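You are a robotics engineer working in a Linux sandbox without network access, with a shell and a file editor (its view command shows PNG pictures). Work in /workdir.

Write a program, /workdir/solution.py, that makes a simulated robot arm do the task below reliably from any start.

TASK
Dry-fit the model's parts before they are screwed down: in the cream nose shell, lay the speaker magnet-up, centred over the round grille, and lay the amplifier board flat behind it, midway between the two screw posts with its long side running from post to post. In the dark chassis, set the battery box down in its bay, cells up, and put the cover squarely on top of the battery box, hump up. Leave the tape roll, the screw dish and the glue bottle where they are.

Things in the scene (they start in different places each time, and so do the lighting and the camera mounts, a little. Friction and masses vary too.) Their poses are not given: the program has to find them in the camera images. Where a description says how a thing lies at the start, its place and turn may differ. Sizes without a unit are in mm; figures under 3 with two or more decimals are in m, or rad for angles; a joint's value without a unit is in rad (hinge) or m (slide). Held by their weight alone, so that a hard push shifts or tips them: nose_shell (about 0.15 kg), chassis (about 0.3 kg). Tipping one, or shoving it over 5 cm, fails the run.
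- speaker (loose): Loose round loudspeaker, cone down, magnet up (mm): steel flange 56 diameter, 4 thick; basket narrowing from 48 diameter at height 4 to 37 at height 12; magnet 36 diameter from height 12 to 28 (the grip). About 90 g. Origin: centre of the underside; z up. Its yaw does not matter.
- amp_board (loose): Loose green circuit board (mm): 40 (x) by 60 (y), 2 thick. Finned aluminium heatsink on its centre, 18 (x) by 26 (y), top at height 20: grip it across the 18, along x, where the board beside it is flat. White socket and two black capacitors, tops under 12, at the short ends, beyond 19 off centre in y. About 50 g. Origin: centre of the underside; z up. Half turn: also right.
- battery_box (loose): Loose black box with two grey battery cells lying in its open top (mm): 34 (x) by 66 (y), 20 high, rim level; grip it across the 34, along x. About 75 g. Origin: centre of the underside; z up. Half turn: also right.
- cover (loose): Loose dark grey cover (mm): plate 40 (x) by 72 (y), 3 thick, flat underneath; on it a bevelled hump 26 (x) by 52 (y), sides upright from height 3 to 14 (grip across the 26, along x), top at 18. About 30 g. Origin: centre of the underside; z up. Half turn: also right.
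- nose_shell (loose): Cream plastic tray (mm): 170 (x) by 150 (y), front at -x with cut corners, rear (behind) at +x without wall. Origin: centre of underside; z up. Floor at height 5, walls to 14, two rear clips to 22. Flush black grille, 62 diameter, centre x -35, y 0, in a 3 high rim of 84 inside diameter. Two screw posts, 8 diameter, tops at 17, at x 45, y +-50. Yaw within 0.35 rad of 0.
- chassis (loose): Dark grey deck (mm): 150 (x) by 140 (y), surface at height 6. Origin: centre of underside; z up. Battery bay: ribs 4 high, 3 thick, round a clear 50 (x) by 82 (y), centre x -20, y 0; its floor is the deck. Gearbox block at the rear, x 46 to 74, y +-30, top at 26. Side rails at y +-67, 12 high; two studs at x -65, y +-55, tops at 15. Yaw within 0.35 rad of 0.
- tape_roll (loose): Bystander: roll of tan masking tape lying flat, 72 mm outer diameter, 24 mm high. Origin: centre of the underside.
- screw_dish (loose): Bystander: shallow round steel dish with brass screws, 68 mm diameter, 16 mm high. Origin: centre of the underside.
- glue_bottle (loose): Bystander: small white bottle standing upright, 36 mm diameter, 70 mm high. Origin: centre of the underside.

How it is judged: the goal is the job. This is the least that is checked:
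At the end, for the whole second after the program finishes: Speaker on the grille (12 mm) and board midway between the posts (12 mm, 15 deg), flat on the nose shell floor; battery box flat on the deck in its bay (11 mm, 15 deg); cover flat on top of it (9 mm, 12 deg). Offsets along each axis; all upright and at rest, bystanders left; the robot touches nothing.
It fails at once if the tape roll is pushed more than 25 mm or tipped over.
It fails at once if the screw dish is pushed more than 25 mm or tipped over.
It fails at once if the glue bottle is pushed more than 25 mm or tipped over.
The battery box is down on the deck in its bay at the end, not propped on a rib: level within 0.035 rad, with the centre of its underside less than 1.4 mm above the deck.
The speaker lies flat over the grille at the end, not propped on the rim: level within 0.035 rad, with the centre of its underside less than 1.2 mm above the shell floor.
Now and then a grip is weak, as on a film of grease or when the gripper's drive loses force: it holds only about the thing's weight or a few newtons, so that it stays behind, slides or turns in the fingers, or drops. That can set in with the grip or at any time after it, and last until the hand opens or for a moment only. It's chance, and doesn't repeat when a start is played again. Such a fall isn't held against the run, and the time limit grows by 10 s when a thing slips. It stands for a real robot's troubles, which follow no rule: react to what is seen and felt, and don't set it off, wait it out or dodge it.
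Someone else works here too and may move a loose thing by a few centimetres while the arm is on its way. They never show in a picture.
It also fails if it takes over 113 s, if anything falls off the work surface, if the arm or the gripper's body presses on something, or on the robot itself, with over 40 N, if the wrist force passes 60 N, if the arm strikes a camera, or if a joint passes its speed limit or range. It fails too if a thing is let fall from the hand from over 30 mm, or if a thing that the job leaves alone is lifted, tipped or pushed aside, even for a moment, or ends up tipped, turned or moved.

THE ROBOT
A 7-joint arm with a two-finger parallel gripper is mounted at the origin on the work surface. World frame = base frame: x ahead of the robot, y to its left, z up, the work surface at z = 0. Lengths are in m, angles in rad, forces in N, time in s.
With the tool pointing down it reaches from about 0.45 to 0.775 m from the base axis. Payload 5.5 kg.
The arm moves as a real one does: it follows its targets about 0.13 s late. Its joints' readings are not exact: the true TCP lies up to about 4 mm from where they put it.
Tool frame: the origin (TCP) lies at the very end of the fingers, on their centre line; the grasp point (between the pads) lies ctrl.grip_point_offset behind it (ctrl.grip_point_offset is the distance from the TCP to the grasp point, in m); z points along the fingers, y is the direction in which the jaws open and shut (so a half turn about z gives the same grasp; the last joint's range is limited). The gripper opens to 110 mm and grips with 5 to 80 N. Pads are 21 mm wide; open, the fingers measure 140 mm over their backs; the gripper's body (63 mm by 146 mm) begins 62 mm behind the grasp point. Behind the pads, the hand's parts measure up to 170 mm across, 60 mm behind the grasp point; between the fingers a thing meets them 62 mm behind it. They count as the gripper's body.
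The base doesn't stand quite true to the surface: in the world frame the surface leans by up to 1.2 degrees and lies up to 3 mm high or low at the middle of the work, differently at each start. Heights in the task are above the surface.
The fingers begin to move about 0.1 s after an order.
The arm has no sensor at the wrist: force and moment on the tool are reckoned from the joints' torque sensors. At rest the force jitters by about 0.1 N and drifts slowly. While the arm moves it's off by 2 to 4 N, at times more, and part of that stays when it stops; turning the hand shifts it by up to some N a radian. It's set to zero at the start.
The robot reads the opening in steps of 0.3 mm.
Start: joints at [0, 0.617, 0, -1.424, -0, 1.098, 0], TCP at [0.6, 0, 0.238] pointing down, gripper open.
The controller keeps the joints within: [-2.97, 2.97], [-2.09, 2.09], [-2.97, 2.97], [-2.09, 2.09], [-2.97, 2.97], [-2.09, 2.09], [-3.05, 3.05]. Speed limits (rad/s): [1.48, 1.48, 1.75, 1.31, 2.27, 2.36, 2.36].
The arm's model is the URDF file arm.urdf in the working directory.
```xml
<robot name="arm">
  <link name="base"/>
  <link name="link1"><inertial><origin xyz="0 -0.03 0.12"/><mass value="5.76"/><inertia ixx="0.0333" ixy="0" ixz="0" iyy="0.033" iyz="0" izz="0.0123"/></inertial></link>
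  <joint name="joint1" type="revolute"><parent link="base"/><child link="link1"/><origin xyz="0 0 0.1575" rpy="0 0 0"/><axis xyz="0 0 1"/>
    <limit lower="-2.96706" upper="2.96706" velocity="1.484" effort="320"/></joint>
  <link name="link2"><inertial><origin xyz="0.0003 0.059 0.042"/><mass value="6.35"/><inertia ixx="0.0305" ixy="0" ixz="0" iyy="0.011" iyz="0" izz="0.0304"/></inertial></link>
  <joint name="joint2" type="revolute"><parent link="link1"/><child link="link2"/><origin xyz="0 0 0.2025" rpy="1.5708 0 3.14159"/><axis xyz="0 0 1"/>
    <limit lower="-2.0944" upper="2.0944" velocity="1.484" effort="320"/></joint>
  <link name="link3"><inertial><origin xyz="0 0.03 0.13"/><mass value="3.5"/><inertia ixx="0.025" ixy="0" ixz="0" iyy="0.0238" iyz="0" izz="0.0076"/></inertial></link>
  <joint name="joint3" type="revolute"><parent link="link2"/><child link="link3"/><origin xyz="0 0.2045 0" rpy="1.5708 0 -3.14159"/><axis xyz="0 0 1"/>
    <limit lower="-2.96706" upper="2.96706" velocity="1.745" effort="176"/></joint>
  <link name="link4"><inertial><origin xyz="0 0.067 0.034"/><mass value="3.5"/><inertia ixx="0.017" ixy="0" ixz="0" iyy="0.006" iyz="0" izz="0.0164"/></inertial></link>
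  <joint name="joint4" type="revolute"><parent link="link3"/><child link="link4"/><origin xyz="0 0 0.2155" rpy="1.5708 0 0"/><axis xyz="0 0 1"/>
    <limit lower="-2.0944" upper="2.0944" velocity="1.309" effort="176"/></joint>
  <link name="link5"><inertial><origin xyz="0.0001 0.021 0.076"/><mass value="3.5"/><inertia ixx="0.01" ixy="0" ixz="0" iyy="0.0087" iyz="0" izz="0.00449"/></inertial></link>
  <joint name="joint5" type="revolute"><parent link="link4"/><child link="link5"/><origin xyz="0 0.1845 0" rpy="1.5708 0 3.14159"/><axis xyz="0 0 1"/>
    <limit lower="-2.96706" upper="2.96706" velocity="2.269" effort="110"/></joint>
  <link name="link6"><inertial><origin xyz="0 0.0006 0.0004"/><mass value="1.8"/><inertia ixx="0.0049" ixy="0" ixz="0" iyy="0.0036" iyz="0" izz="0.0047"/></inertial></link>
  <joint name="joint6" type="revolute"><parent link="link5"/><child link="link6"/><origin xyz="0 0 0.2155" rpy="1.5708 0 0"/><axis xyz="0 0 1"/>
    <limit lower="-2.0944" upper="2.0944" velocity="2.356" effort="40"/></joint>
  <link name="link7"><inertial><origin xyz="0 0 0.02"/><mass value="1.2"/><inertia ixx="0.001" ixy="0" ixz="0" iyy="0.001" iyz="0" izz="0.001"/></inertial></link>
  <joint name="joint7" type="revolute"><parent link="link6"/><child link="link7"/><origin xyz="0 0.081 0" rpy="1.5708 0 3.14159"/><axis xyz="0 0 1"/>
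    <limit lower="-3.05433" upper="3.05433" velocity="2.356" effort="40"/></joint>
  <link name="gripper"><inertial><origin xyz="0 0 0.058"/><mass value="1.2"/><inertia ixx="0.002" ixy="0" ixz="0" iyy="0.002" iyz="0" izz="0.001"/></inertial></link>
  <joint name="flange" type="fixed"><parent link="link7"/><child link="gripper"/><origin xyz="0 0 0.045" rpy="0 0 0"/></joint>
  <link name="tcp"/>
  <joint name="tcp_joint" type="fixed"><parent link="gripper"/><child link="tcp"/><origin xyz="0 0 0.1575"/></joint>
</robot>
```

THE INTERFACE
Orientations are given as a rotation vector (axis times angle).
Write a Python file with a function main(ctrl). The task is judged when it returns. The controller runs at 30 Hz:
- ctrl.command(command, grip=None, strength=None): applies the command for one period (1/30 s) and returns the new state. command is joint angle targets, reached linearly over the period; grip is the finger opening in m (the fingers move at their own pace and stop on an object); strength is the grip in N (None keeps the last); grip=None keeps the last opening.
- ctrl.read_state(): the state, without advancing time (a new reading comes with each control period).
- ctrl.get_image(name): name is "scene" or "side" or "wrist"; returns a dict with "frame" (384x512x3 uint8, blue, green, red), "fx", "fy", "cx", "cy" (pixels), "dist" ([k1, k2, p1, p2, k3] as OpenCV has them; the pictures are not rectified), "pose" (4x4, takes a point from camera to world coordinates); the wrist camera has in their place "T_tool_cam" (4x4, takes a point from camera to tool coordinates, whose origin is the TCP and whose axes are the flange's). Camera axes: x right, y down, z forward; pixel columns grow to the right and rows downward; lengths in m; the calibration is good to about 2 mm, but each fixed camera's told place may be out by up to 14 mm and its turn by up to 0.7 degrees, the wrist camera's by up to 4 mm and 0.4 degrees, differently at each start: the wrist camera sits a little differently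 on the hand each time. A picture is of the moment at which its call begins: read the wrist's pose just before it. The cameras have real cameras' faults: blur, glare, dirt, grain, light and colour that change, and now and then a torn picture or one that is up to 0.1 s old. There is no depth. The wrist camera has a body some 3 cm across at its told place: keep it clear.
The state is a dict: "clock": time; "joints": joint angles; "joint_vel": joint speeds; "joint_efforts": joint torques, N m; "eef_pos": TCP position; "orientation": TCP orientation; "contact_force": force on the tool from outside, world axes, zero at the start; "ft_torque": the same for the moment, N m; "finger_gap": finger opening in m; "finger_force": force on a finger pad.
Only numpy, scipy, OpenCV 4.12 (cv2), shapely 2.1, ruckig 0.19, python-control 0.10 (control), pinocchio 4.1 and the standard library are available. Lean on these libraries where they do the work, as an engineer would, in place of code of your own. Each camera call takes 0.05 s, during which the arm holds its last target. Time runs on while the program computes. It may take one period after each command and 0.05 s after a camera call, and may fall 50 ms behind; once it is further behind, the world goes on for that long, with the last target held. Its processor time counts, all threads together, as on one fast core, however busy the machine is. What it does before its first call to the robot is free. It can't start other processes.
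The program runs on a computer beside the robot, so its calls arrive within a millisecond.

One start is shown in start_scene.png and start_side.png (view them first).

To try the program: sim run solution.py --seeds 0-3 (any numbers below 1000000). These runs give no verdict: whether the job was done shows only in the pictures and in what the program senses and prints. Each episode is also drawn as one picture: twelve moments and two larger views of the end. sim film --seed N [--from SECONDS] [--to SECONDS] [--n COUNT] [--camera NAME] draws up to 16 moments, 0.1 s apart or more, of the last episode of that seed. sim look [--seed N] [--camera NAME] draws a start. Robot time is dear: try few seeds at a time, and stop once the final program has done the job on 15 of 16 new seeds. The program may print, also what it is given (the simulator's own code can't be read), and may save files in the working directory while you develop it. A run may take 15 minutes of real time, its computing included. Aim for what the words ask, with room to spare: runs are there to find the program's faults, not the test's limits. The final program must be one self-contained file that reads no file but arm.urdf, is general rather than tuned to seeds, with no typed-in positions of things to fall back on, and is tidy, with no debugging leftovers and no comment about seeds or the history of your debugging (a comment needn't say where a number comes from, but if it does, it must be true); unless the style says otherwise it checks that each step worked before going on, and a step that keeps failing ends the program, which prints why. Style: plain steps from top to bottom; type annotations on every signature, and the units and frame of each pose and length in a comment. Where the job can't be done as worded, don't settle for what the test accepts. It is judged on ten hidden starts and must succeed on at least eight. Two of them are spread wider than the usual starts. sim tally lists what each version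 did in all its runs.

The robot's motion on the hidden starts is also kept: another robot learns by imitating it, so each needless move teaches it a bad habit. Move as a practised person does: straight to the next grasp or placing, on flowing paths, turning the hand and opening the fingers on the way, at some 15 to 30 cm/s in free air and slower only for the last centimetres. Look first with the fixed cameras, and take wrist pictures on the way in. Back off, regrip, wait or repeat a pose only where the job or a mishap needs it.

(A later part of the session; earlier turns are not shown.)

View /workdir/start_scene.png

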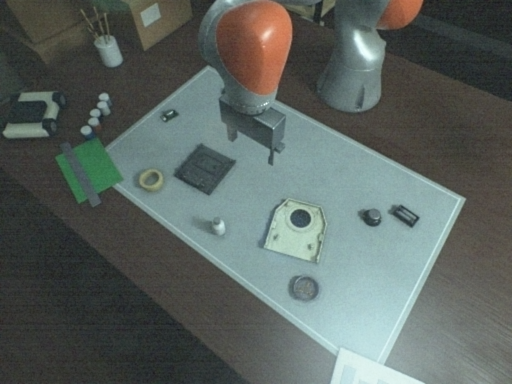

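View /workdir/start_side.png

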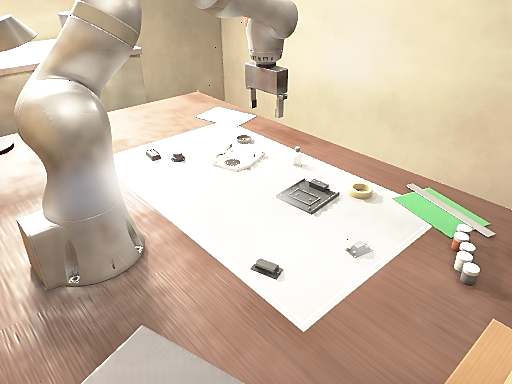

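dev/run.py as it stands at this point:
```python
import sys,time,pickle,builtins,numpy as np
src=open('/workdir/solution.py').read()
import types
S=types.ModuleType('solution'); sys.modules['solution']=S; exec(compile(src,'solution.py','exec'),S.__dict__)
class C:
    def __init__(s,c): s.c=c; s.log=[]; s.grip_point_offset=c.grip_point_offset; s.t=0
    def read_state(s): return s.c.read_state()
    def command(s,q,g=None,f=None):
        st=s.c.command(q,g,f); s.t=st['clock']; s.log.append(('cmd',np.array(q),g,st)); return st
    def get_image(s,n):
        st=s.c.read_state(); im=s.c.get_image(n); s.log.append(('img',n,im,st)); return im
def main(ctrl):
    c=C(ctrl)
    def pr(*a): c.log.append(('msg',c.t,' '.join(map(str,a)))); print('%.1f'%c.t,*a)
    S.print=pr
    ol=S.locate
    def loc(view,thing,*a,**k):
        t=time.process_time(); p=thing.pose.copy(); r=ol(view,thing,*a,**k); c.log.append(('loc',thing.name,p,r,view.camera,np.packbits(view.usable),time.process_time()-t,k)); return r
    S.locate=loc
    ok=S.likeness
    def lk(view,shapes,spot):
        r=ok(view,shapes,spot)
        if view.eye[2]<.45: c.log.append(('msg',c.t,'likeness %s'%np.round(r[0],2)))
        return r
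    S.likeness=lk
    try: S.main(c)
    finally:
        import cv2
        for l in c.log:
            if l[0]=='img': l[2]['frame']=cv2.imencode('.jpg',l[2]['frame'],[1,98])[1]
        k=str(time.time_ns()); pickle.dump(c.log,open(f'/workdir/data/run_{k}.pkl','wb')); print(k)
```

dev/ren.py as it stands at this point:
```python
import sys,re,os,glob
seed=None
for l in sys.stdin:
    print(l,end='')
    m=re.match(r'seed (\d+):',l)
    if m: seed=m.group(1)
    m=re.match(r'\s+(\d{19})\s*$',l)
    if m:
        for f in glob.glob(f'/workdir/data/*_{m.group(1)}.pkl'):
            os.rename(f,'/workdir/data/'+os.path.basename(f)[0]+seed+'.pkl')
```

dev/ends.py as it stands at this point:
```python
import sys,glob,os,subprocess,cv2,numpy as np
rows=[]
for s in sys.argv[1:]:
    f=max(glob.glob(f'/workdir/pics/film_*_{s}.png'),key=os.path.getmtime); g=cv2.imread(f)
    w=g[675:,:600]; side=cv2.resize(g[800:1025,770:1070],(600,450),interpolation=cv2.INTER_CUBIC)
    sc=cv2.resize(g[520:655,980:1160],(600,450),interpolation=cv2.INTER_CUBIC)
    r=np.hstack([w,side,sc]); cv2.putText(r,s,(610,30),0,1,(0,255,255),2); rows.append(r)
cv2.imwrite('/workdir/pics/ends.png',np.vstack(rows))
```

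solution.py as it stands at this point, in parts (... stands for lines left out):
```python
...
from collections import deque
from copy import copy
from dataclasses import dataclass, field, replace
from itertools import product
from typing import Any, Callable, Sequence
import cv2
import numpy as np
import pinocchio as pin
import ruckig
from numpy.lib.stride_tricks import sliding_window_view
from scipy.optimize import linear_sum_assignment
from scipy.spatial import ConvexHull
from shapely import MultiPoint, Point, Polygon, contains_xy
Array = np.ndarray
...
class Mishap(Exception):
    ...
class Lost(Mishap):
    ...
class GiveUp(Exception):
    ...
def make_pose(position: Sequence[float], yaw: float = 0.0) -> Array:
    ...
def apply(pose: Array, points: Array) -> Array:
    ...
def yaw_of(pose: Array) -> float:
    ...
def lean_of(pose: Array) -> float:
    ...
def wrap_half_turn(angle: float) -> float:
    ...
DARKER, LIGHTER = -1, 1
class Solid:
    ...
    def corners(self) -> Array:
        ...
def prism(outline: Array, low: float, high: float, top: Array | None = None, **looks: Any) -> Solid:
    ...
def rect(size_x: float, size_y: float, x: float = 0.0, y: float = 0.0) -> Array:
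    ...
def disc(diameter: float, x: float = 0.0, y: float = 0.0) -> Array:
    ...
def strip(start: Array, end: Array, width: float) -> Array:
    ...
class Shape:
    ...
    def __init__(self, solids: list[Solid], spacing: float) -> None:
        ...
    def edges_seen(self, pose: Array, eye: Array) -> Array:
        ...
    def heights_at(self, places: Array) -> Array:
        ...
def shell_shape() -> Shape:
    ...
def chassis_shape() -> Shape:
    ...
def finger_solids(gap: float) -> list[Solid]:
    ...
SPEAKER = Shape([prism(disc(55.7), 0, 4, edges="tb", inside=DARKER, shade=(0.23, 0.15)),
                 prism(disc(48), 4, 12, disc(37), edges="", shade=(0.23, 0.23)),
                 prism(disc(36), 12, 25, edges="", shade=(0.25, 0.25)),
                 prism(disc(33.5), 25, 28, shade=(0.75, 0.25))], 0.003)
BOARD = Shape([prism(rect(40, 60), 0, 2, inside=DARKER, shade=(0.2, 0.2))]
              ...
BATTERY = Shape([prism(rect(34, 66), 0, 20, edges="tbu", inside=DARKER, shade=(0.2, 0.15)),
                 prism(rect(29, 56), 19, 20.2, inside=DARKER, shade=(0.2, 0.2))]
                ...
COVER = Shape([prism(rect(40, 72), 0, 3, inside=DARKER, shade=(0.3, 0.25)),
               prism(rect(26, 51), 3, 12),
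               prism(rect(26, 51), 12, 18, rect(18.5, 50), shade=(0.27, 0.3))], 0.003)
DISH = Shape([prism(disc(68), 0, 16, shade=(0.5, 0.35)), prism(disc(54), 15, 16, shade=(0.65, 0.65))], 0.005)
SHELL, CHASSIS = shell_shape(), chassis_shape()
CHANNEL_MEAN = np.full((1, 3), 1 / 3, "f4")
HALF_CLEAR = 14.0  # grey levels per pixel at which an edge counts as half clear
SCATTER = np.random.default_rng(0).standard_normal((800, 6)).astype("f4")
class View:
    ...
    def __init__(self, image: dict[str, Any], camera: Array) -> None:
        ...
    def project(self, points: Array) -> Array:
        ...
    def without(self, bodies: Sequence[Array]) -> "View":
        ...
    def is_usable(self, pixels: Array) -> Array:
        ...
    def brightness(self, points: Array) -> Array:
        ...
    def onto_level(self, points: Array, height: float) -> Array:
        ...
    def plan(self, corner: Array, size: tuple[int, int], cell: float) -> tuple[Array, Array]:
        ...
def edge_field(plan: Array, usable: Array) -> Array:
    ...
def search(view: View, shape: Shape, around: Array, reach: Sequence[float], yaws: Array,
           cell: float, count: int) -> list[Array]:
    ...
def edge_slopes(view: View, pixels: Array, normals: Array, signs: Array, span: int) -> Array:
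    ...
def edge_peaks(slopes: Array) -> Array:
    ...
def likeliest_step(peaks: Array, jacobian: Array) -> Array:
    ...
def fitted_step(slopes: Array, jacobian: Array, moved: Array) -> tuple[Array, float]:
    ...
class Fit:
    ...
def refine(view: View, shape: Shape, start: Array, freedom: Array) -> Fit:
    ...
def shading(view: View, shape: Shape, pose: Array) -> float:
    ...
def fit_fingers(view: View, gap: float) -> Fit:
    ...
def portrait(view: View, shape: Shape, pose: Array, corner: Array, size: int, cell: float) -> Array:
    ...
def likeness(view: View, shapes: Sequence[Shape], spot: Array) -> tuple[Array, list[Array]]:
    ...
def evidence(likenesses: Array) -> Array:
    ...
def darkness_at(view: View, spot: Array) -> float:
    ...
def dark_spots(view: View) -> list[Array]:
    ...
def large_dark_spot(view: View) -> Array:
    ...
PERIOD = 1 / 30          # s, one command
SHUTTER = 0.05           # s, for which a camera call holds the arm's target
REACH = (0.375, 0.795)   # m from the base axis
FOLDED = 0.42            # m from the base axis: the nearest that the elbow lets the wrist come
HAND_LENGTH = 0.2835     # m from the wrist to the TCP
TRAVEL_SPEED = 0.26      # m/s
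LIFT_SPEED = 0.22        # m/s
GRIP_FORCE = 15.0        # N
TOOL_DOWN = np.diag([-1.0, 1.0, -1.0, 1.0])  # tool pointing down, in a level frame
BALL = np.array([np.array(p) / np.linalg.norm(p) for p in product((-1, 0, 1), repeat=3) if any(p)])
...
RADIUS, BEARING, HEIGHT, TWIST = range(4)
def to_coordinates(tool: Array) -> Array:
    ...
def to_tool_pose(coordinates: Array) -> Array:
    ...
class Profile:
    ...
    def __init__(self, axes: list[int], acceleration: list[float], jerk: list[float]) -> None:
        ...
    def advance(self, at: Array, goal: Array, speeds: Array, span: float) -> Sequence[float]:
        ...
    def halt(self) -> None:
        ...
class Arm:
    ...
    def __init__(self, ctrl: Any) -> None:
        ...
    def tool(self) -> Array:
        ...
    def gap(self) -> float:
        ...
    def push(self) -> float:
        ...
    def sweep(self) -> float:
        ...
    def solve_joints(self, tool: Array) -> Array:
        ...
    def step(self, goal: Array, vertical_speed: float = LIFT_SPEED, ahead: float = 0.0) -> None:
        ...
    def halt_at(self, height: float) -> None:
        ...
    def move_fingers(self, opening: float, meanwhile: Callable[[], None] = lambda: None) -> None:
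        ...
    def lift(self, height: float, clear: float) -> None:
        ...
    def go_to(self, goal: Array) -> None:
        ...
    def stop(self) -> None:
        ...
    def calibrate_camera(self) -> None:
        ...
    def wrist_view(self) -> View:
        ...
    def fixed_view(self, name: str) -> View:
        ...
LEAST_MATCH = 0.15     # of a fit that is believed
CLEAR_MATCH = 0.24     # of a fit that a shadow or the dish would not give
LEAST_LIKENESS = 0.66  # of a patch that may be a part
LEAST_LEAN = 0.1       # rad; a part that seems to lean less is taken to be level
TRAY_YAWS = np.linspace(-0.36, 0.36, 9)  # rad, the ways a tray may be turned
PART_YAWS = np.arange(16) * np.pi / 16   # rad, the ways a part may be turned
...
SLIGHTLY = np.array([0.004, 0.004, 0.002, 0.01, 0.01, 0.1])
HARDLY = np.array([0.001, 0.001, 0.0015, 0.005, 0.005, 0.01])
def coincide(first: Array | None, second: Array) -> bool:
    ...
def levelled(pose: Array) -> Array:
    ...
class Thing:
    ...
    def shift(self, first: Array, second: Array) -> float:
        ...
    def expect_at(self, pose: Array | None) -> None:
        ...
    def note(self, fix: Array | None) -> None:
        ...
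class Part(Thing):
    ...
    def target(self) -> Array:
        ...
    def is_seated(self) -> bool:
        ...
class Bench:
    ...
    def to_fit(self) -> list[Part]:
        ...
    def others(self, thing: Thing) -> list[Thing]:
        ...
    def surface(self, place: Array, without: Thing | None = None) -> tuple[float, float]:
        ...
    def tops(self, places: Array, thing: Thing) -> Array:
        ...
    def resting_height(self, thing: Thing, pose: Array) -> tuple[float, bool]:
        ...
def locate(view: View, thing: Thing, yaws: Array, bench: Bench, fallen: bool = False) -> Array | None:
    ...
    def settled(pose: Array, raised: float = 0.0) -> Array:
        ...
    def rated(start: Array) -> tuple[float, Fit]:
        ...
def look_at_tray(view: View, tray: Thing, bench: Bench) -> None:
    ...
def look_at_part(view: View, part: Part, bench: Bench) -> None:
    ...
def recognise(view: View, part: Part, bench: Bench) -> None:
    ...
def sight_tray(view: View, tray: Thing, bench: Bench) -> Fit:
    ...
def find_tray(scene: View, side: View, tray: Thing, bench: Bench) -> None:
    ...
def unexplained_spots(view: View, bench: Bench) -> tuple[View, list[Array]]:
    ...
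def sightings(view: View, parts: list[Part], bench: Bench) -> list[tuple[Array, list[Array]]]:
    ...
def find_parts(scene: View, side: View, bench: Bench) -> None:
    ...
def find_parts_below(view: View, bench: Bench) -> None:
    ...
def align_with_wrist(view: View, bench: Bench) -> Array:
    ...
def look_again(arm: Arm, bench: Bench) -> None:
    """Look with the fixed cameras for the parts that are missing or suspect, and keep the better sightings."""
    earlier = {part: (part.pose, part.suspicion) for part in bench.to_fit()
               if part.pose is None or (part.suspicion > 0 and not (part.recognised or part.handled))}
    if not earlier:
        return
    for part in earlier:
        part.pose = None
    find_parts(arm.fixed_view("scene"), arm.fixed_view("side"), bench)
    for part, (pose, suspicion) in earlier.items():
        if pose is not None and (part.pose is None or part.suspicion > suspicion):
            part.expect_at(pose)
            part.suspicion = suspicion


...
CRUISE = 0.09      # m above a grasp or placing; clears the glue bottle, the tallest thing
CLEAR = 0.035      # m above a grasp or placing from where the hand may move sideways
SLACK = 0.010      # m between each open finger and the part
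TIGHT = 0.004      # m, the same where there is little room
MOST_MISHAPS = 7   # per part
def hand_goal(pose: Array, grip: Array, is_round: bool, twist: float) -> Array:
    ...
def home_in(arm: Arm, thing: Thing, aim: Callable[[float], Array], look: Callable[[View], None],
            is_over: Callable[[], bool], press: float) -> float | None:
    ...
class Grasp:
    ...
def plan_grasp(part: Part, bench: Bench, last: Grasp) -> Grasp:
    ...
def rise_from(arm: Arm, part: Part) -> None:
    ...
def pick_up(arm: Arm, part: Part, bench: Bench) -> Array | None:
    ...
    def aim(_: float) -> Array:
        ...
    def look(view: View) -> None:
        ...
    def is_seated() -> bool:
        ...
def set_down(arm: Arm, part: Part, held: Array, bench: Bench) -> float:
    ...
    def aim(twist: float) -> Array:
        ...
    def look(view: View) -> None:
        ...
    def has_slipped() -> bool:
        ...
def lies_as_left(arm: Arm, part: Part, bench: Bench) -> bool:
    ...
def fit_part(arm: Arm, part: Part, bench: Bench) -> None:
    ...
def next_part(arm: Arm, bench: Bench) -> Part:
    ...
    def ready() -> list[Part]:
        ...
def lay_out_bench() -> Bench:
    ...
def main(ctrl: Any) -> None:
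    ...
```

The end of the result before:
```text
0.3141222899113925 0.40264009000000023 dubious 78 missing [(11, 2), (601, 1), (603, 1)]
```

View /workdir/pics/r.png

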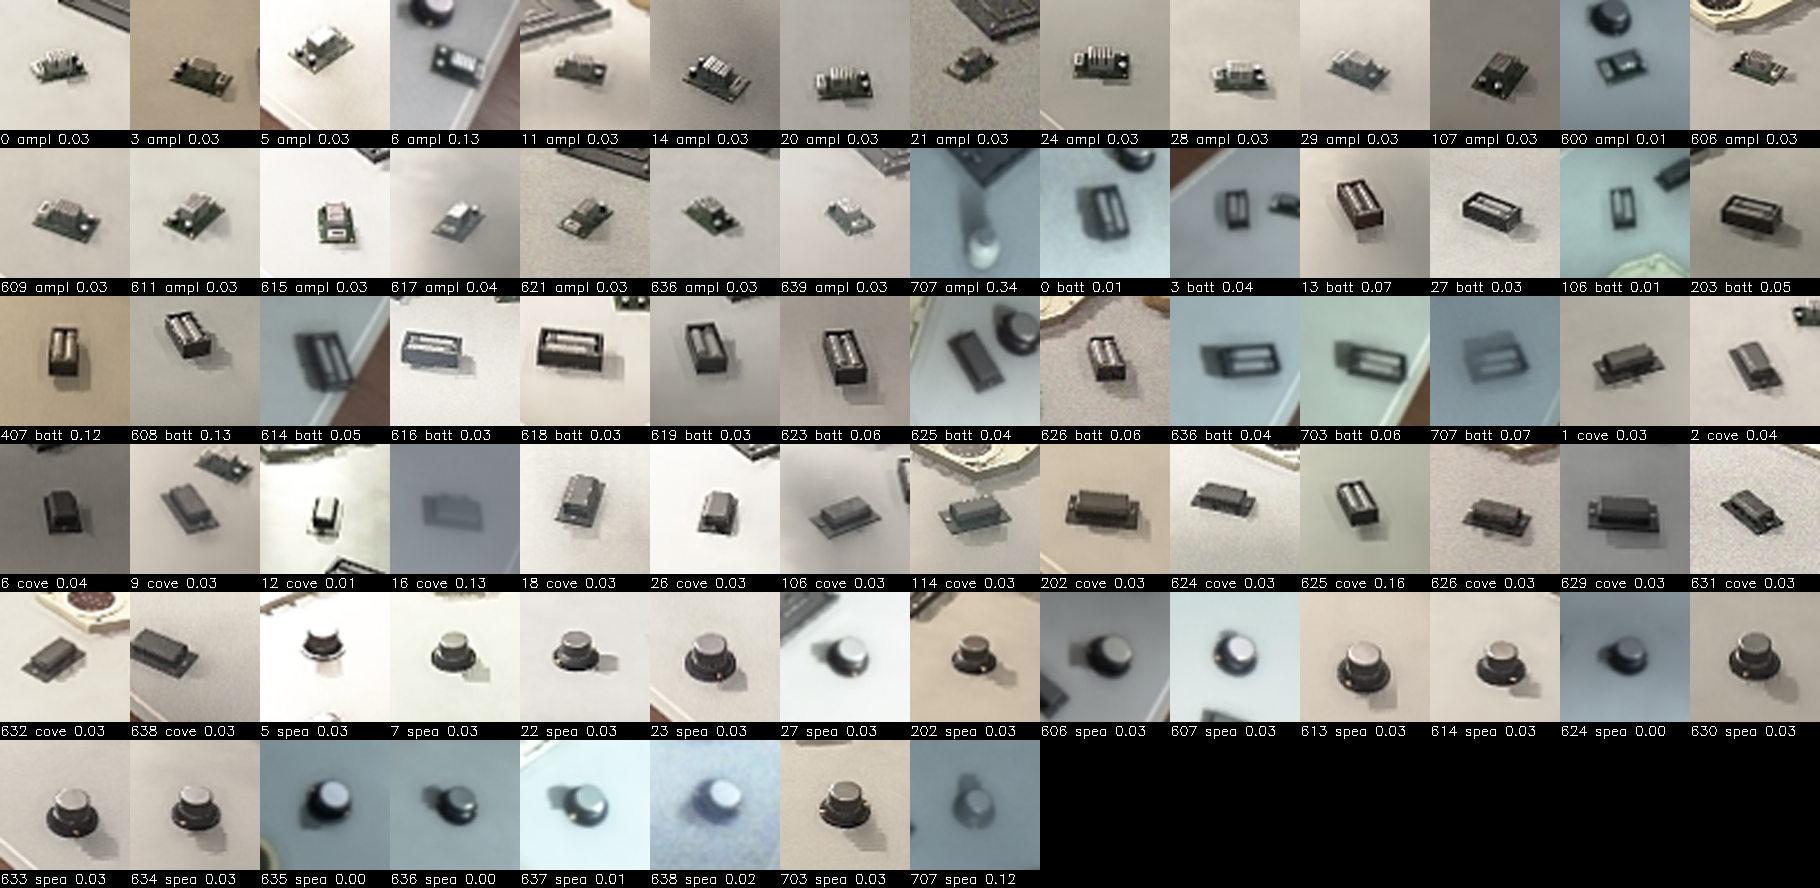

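```bash
cd /workdir; export OMP_NUM_THREADS=1 OPENBLAS_NUM_THREADS=1; cat > /tmp/e.py <<'E'
exec(open('dev/ed.py').read())
rep('''        if pose is not None and (part.pose is None or part.suspicion > suspicion):
''','''        is_free = pose is not None and not any(coincide(other.pose, pose) for other in bench.others(part))
        if is_free and (part.pose is None or part.suspicion > suspicion):
''')
save()
E
python3 /tmp/e.py; for s in 707 703 625; do sim run dev/run.py --seeds $s | python3 dev/ren.py | grep -v -e drawn -e '^1 run'; done
cat > dev/f3.py <<'E'
import sys,types,numpy as np
S=types.ModuleType('solution'); sys.modules['solution']=S; exec(compile(open('/workdir/solution.py').read(),'solution.py','exec'),S.__dict__)
def main(ctrl):
    S.print=lambda *a: print('%.1f'%ctrl.read_state()['clock'],*a)
    oa=S.align_with_wrist
    def al(v,b):   # the board's label is put on the cover as well
        r=oa(v,b); b.parts[1].pose=S.make_pose([-.025,0,0])@b.parts[3].pose; b.parts[1].suspicion=0; return r
    S.align_with_wrist=al
    S.main(ctrl)
E
sim run dev/f3.py --seeds 707 | grep -v drawn; python3 dev/ends.py 707 703 625
```

View /workdir/pics/ends.png

```text
seed 707: ran (31.39 s, 0.36 s of it while the program computed)
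  peaks (forces smoothed over 0.04 s; joint_speed as a share of its limit): {'wrist_N': 20.48, 'joint_speed': 0.46}
  printed:
    7.5 battery box: seated
    14.6 amplifier board: seated
    22.1 cover: seated
    29.2 speaker: seated
    29.6 All four parts are fitted.
    1799230104646120106
seed 703: ran (31.35 s, 0.28 s of it while the program computed)
  peaks (forces smoothed over 0.04 s; joint_speed as a share of its limit): {'wrist_N': 23.3, 'joint_speed': 0.46}
  printed:
    6.9 amplifier board: seated
    13.4 speaker: seated
    22.4 battery box: seated
    29.1 cover: seated
    29.5 All four parts are fitted.
    1799230151913477859
seed 625: ran (35.33 s, 0.27 s of it while the program computed)
  peaks (forces smoothed over 0.04 s; joint_speed as a share of its limit): {'wrist_N': 22.23, 'joint_speed': 0.59}
  printed:
    8.3 amplifier board: seated
    15.8 battery box: seated
    20.2 speaker: it slipped from the fingers
    26.0 speaker: seated
    33.1 cover: seated
    33.5 All four parts are fitted.
    1799230211724190564
seed 707: ran (35.03 s, 0.38 s of it while the program computed)
  peaks (forces smoothed over 0.04 s; joint_speed as a share of its limit): {'wrist_N': 23.28, 'joint_speed': 0.45}
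  printed:
    2.6 amplifier board: the thing taken for it is the cover
    10.9 battery box: seated
    18.0 amplifier board: seated
    25.8 cover: seated
    32.9 speaker: seated
    33.2 All four parts are fitted.
1 run
```

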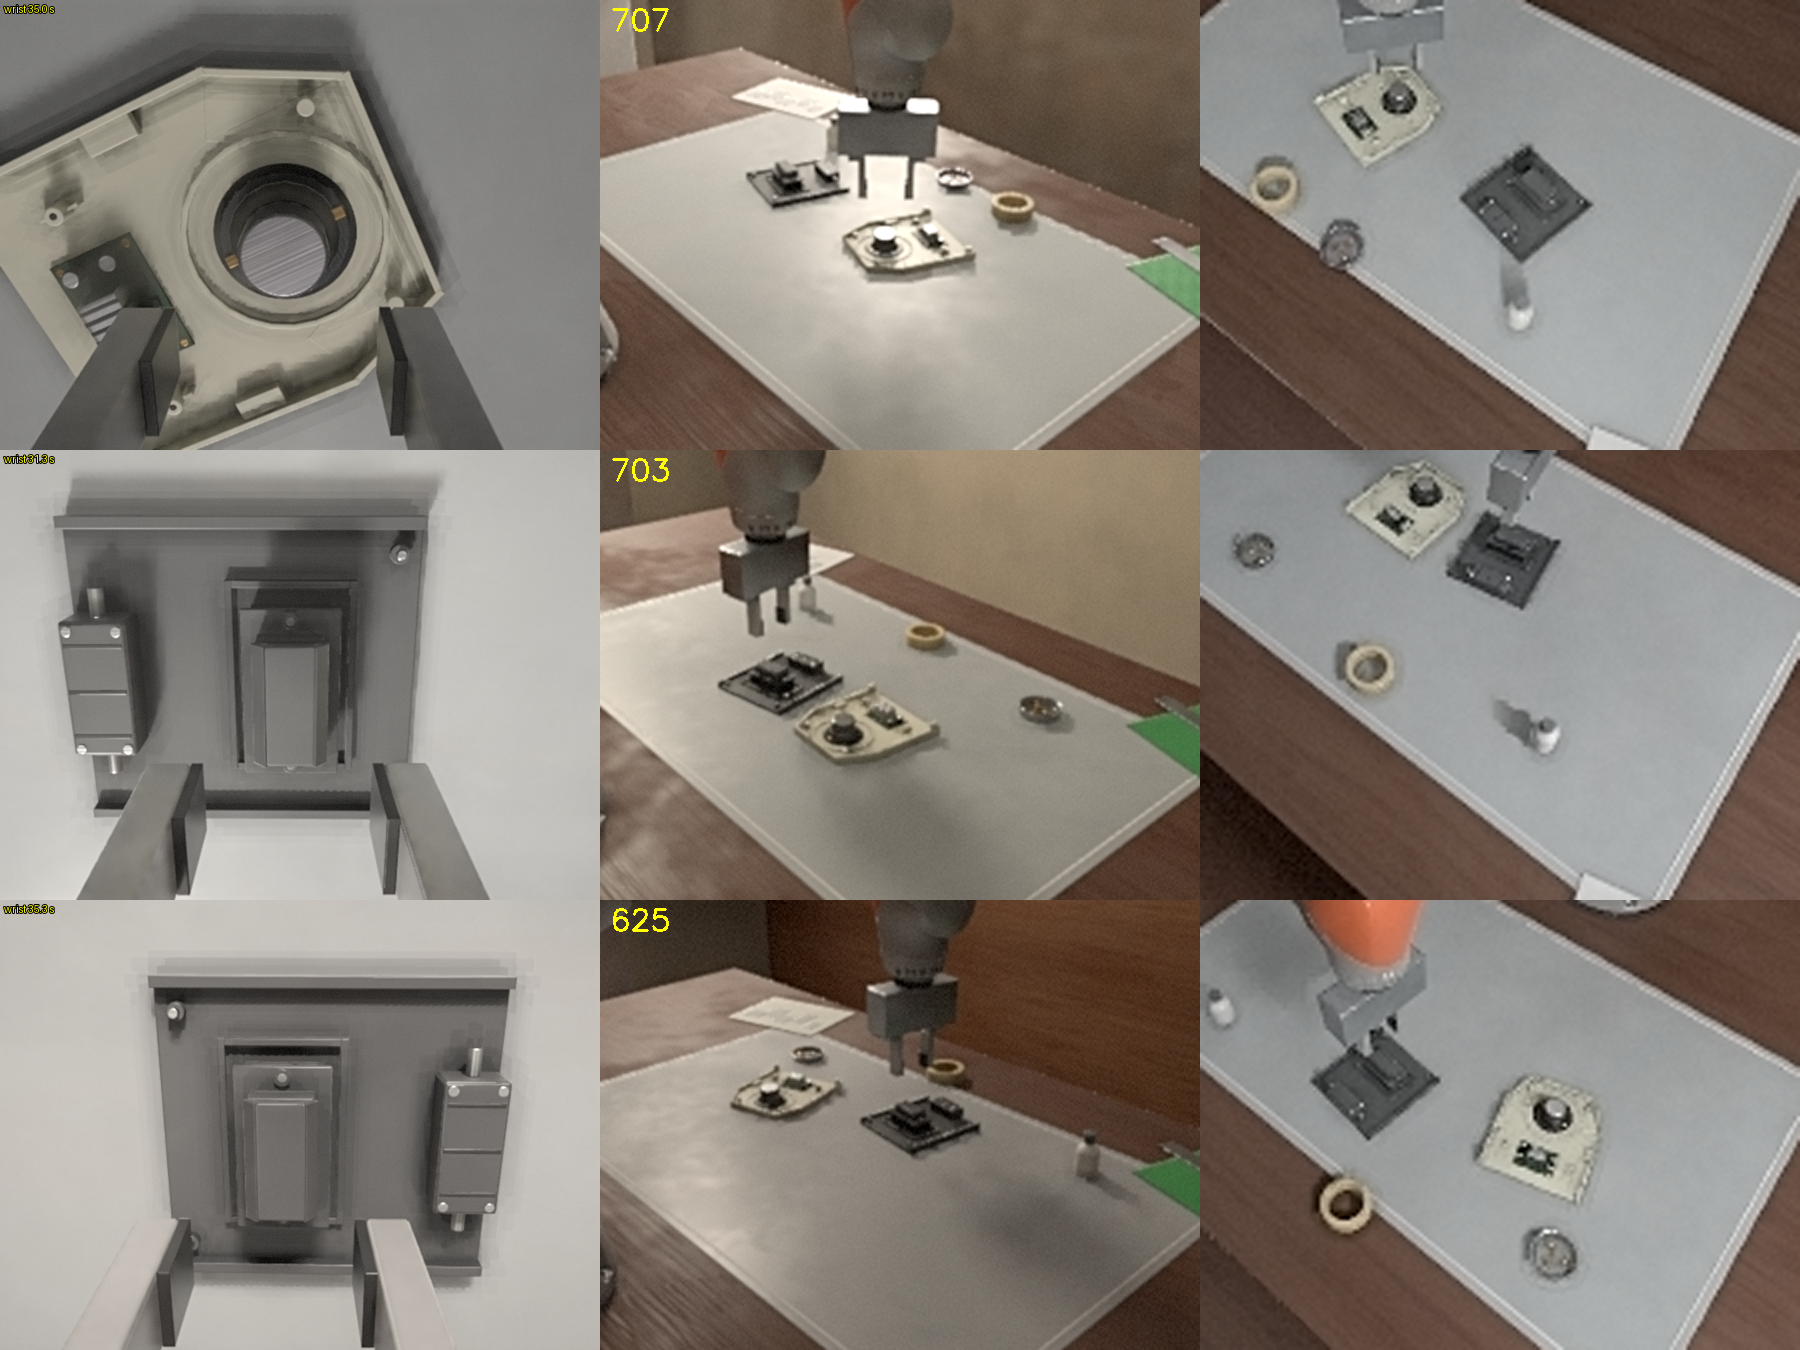

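```bash
cd /workdir; export OMP_NUM_THREADS=1 OPENBLAS_NUM_THREADS=1; awk 'length>120' solution.py; sim run solution.py --seeds 800-803 | grep -v drawn; python3 dev/ends.py 800 801 802 803; sim tally | tail -1
```

View /workdir/pics/ends.png

```text
seed 800: ran (34.72 s, 0.33 s of it while the program computed)
  peaks (forces smoothed over 0.04 s; joint_speed as a share of its limit): {'wrist_N': 24.29, 'joint_speed': 0.65}; upsets: ['speaker was moved 15 mm at 1.5 s']
  printed:
    amplifier board: seated
    battery box: seated
    speaker: seated
    cover: seated
    All four parts are fitted.
seed 801: ran (34.47 s, 0.42 s of it while the program computed)
  peaks (forces smoothed over 0.04 s; joint_speed as a share of its limit): {'wrist_N': 24.56, 'joint_speed': 0.59}
  printed:
    battery box: it slipped from the fingers
    battery box: seated
    amplifier board: seated
    speaker: seated
    cover: seated
    All four parts are fitted.
seed 802: ran (32.73 s, 0.28 s of it while the program computed)
  peaks (forces smoothed over 0.04 s; joint_speed as a share of its limit): {'wrist_N': 23.27, 'joint_speed': 0.59}
  printed:
    amplifier board: seated
    battery box: seated
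    speaker: seated
    cover: seated
    All four parts are fitted.
seed 803: ran (33.36 s, 0.26 s of it while the program computed)
  peaks (forces smoothed over 0.04 s; joint_speed as a share of its limit): {'wrist_N': 23.84, 'joint_speed': 0.59}; upsets: ['speaker was moved 28 mm at 5.0 s']
  printed:
    battery box: seated
    speaker: seated
    cover: seated
    amplifier board: seated
    All four parts are fitted.
4 run
version 22, solution.py as it stands: 4 runs, on seeds 800-803; peak wrist force 25 N, highest fall 0 mm, largest shift of a thing to be left alone 0 mm
```

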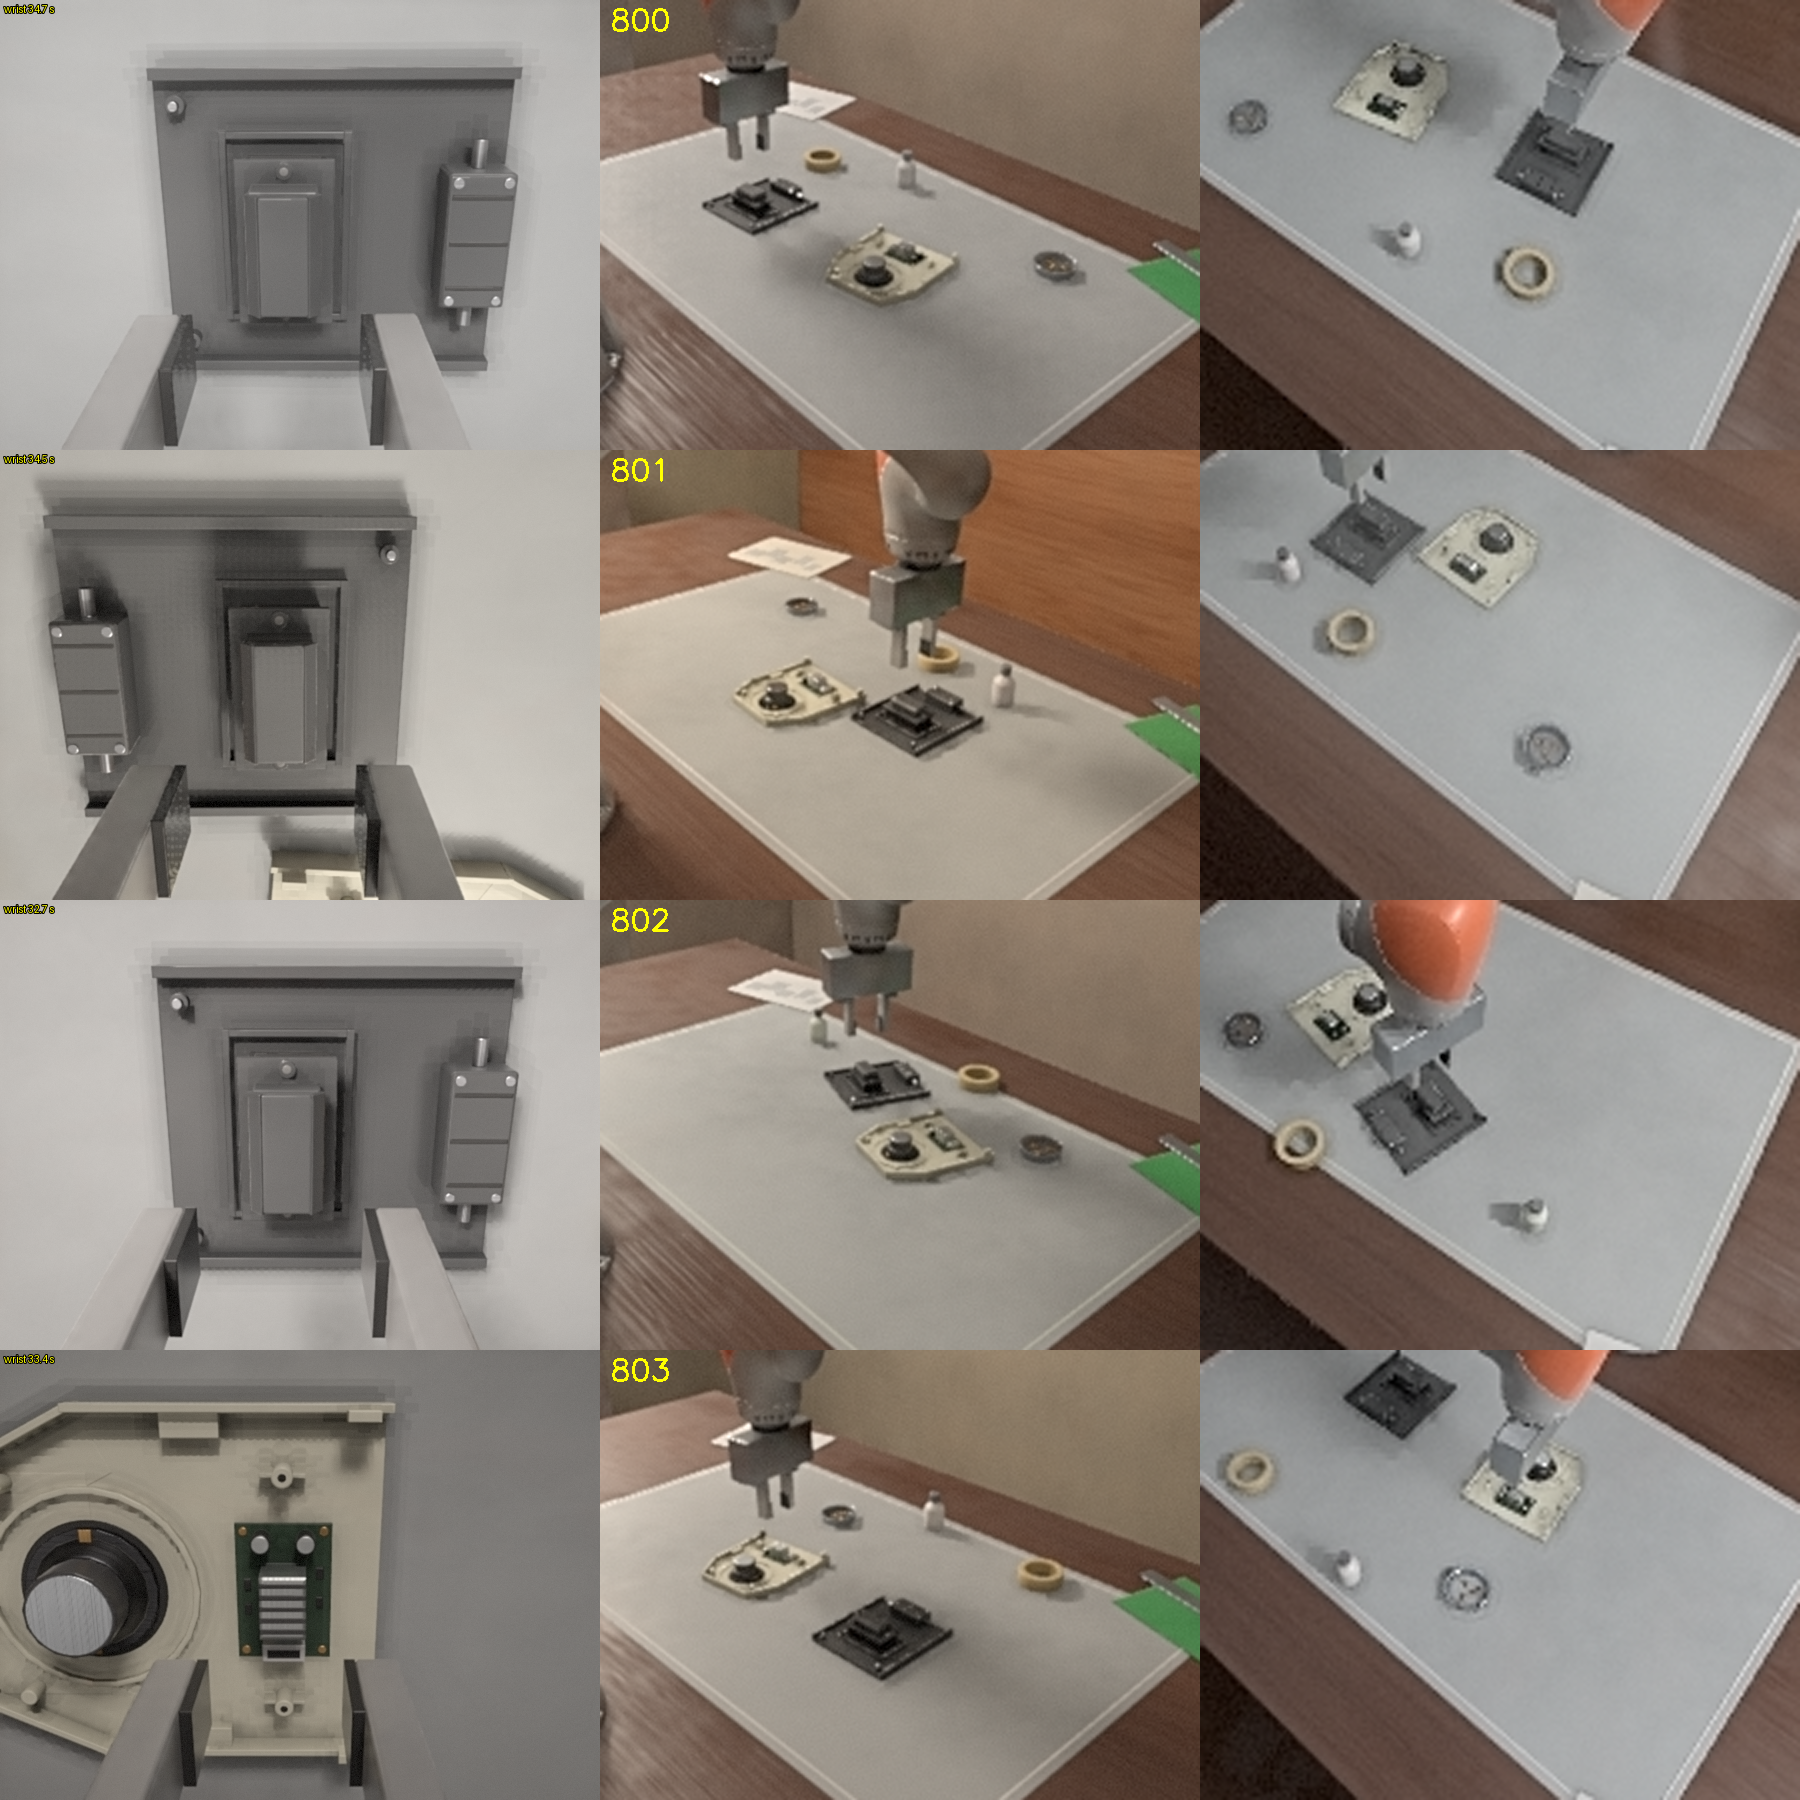

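```bash
cd /workdir; export OMP_NUM_THREADS=1 OPENBLAS_NUM_THREADS=1; sim run solution.py --seeds 804-807 | grep -v drawn; python3 dev/ends.py 804 805 806 807; sim tally | tail -1
```

View /workdir/pics/ends.png

```text
seed 804: ran (30.89 s, 0.26 s of it while the program computed)
  peaks (forces smoothed over 0.04 s; joint_speed as a share of its limit): {'wrist_N': 22.91, 'joint_speed': 0.53}; upsets: ['speaker was moved 20 mm at 1.5 s']
  printed:
    amplifier board: seated
    speaker: seated
    battery box: seated
    cover: seated
    All four parts are fitted.
seed 805: ran (40.64 s, 1.06 s of it while the program computed)
  peaks (forces smoothed over 0.04 s; joint_speed as a share of its limit): {'wrist_N': 25.05, 'joint_speed': 0.59}
  printed:
    amplifier board: seated
    speaker: seated
    battery box: seated
    cover: it may not lie right, and is looked at from above
    cover: the wrist camera cannot make out the cover
    Stopped: no camera shows the cover.
seed 806: ran (34.05 s, 0.33 s of it while the program computed)
  peaks (forces smoothed over 0.04 s; joint_speed as a share of its limit): {'wrist_N': 22.55, 'joint_speed': 0.49}
  printed:
    speaker: seated
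    battery box: seated
    cover: seated
    amplifier board: seated
    All four parts are fitted.
seed 807: ran (31.08 s, 0.43 s of it while the program computed)
  peaks (forces smoothed over 0.04 s; joint_speed as a share of its limit): {'wrist_N': 24.17, 'joint_speed': 0.59}; upsets: ['speaker was moved 32 mm at 8.4 s']
  printed:
    amplifier board: seated
    battery box: seated
    speaker: seated
    cover: seated
    All four parts are fitted.
4 run
version 22, solution.py as it stands: 8 runs, on seeds 800-807; peak wrist force 25 N, highest fall 0 mm, largest shift of a thing to be left alone 0 mm
```

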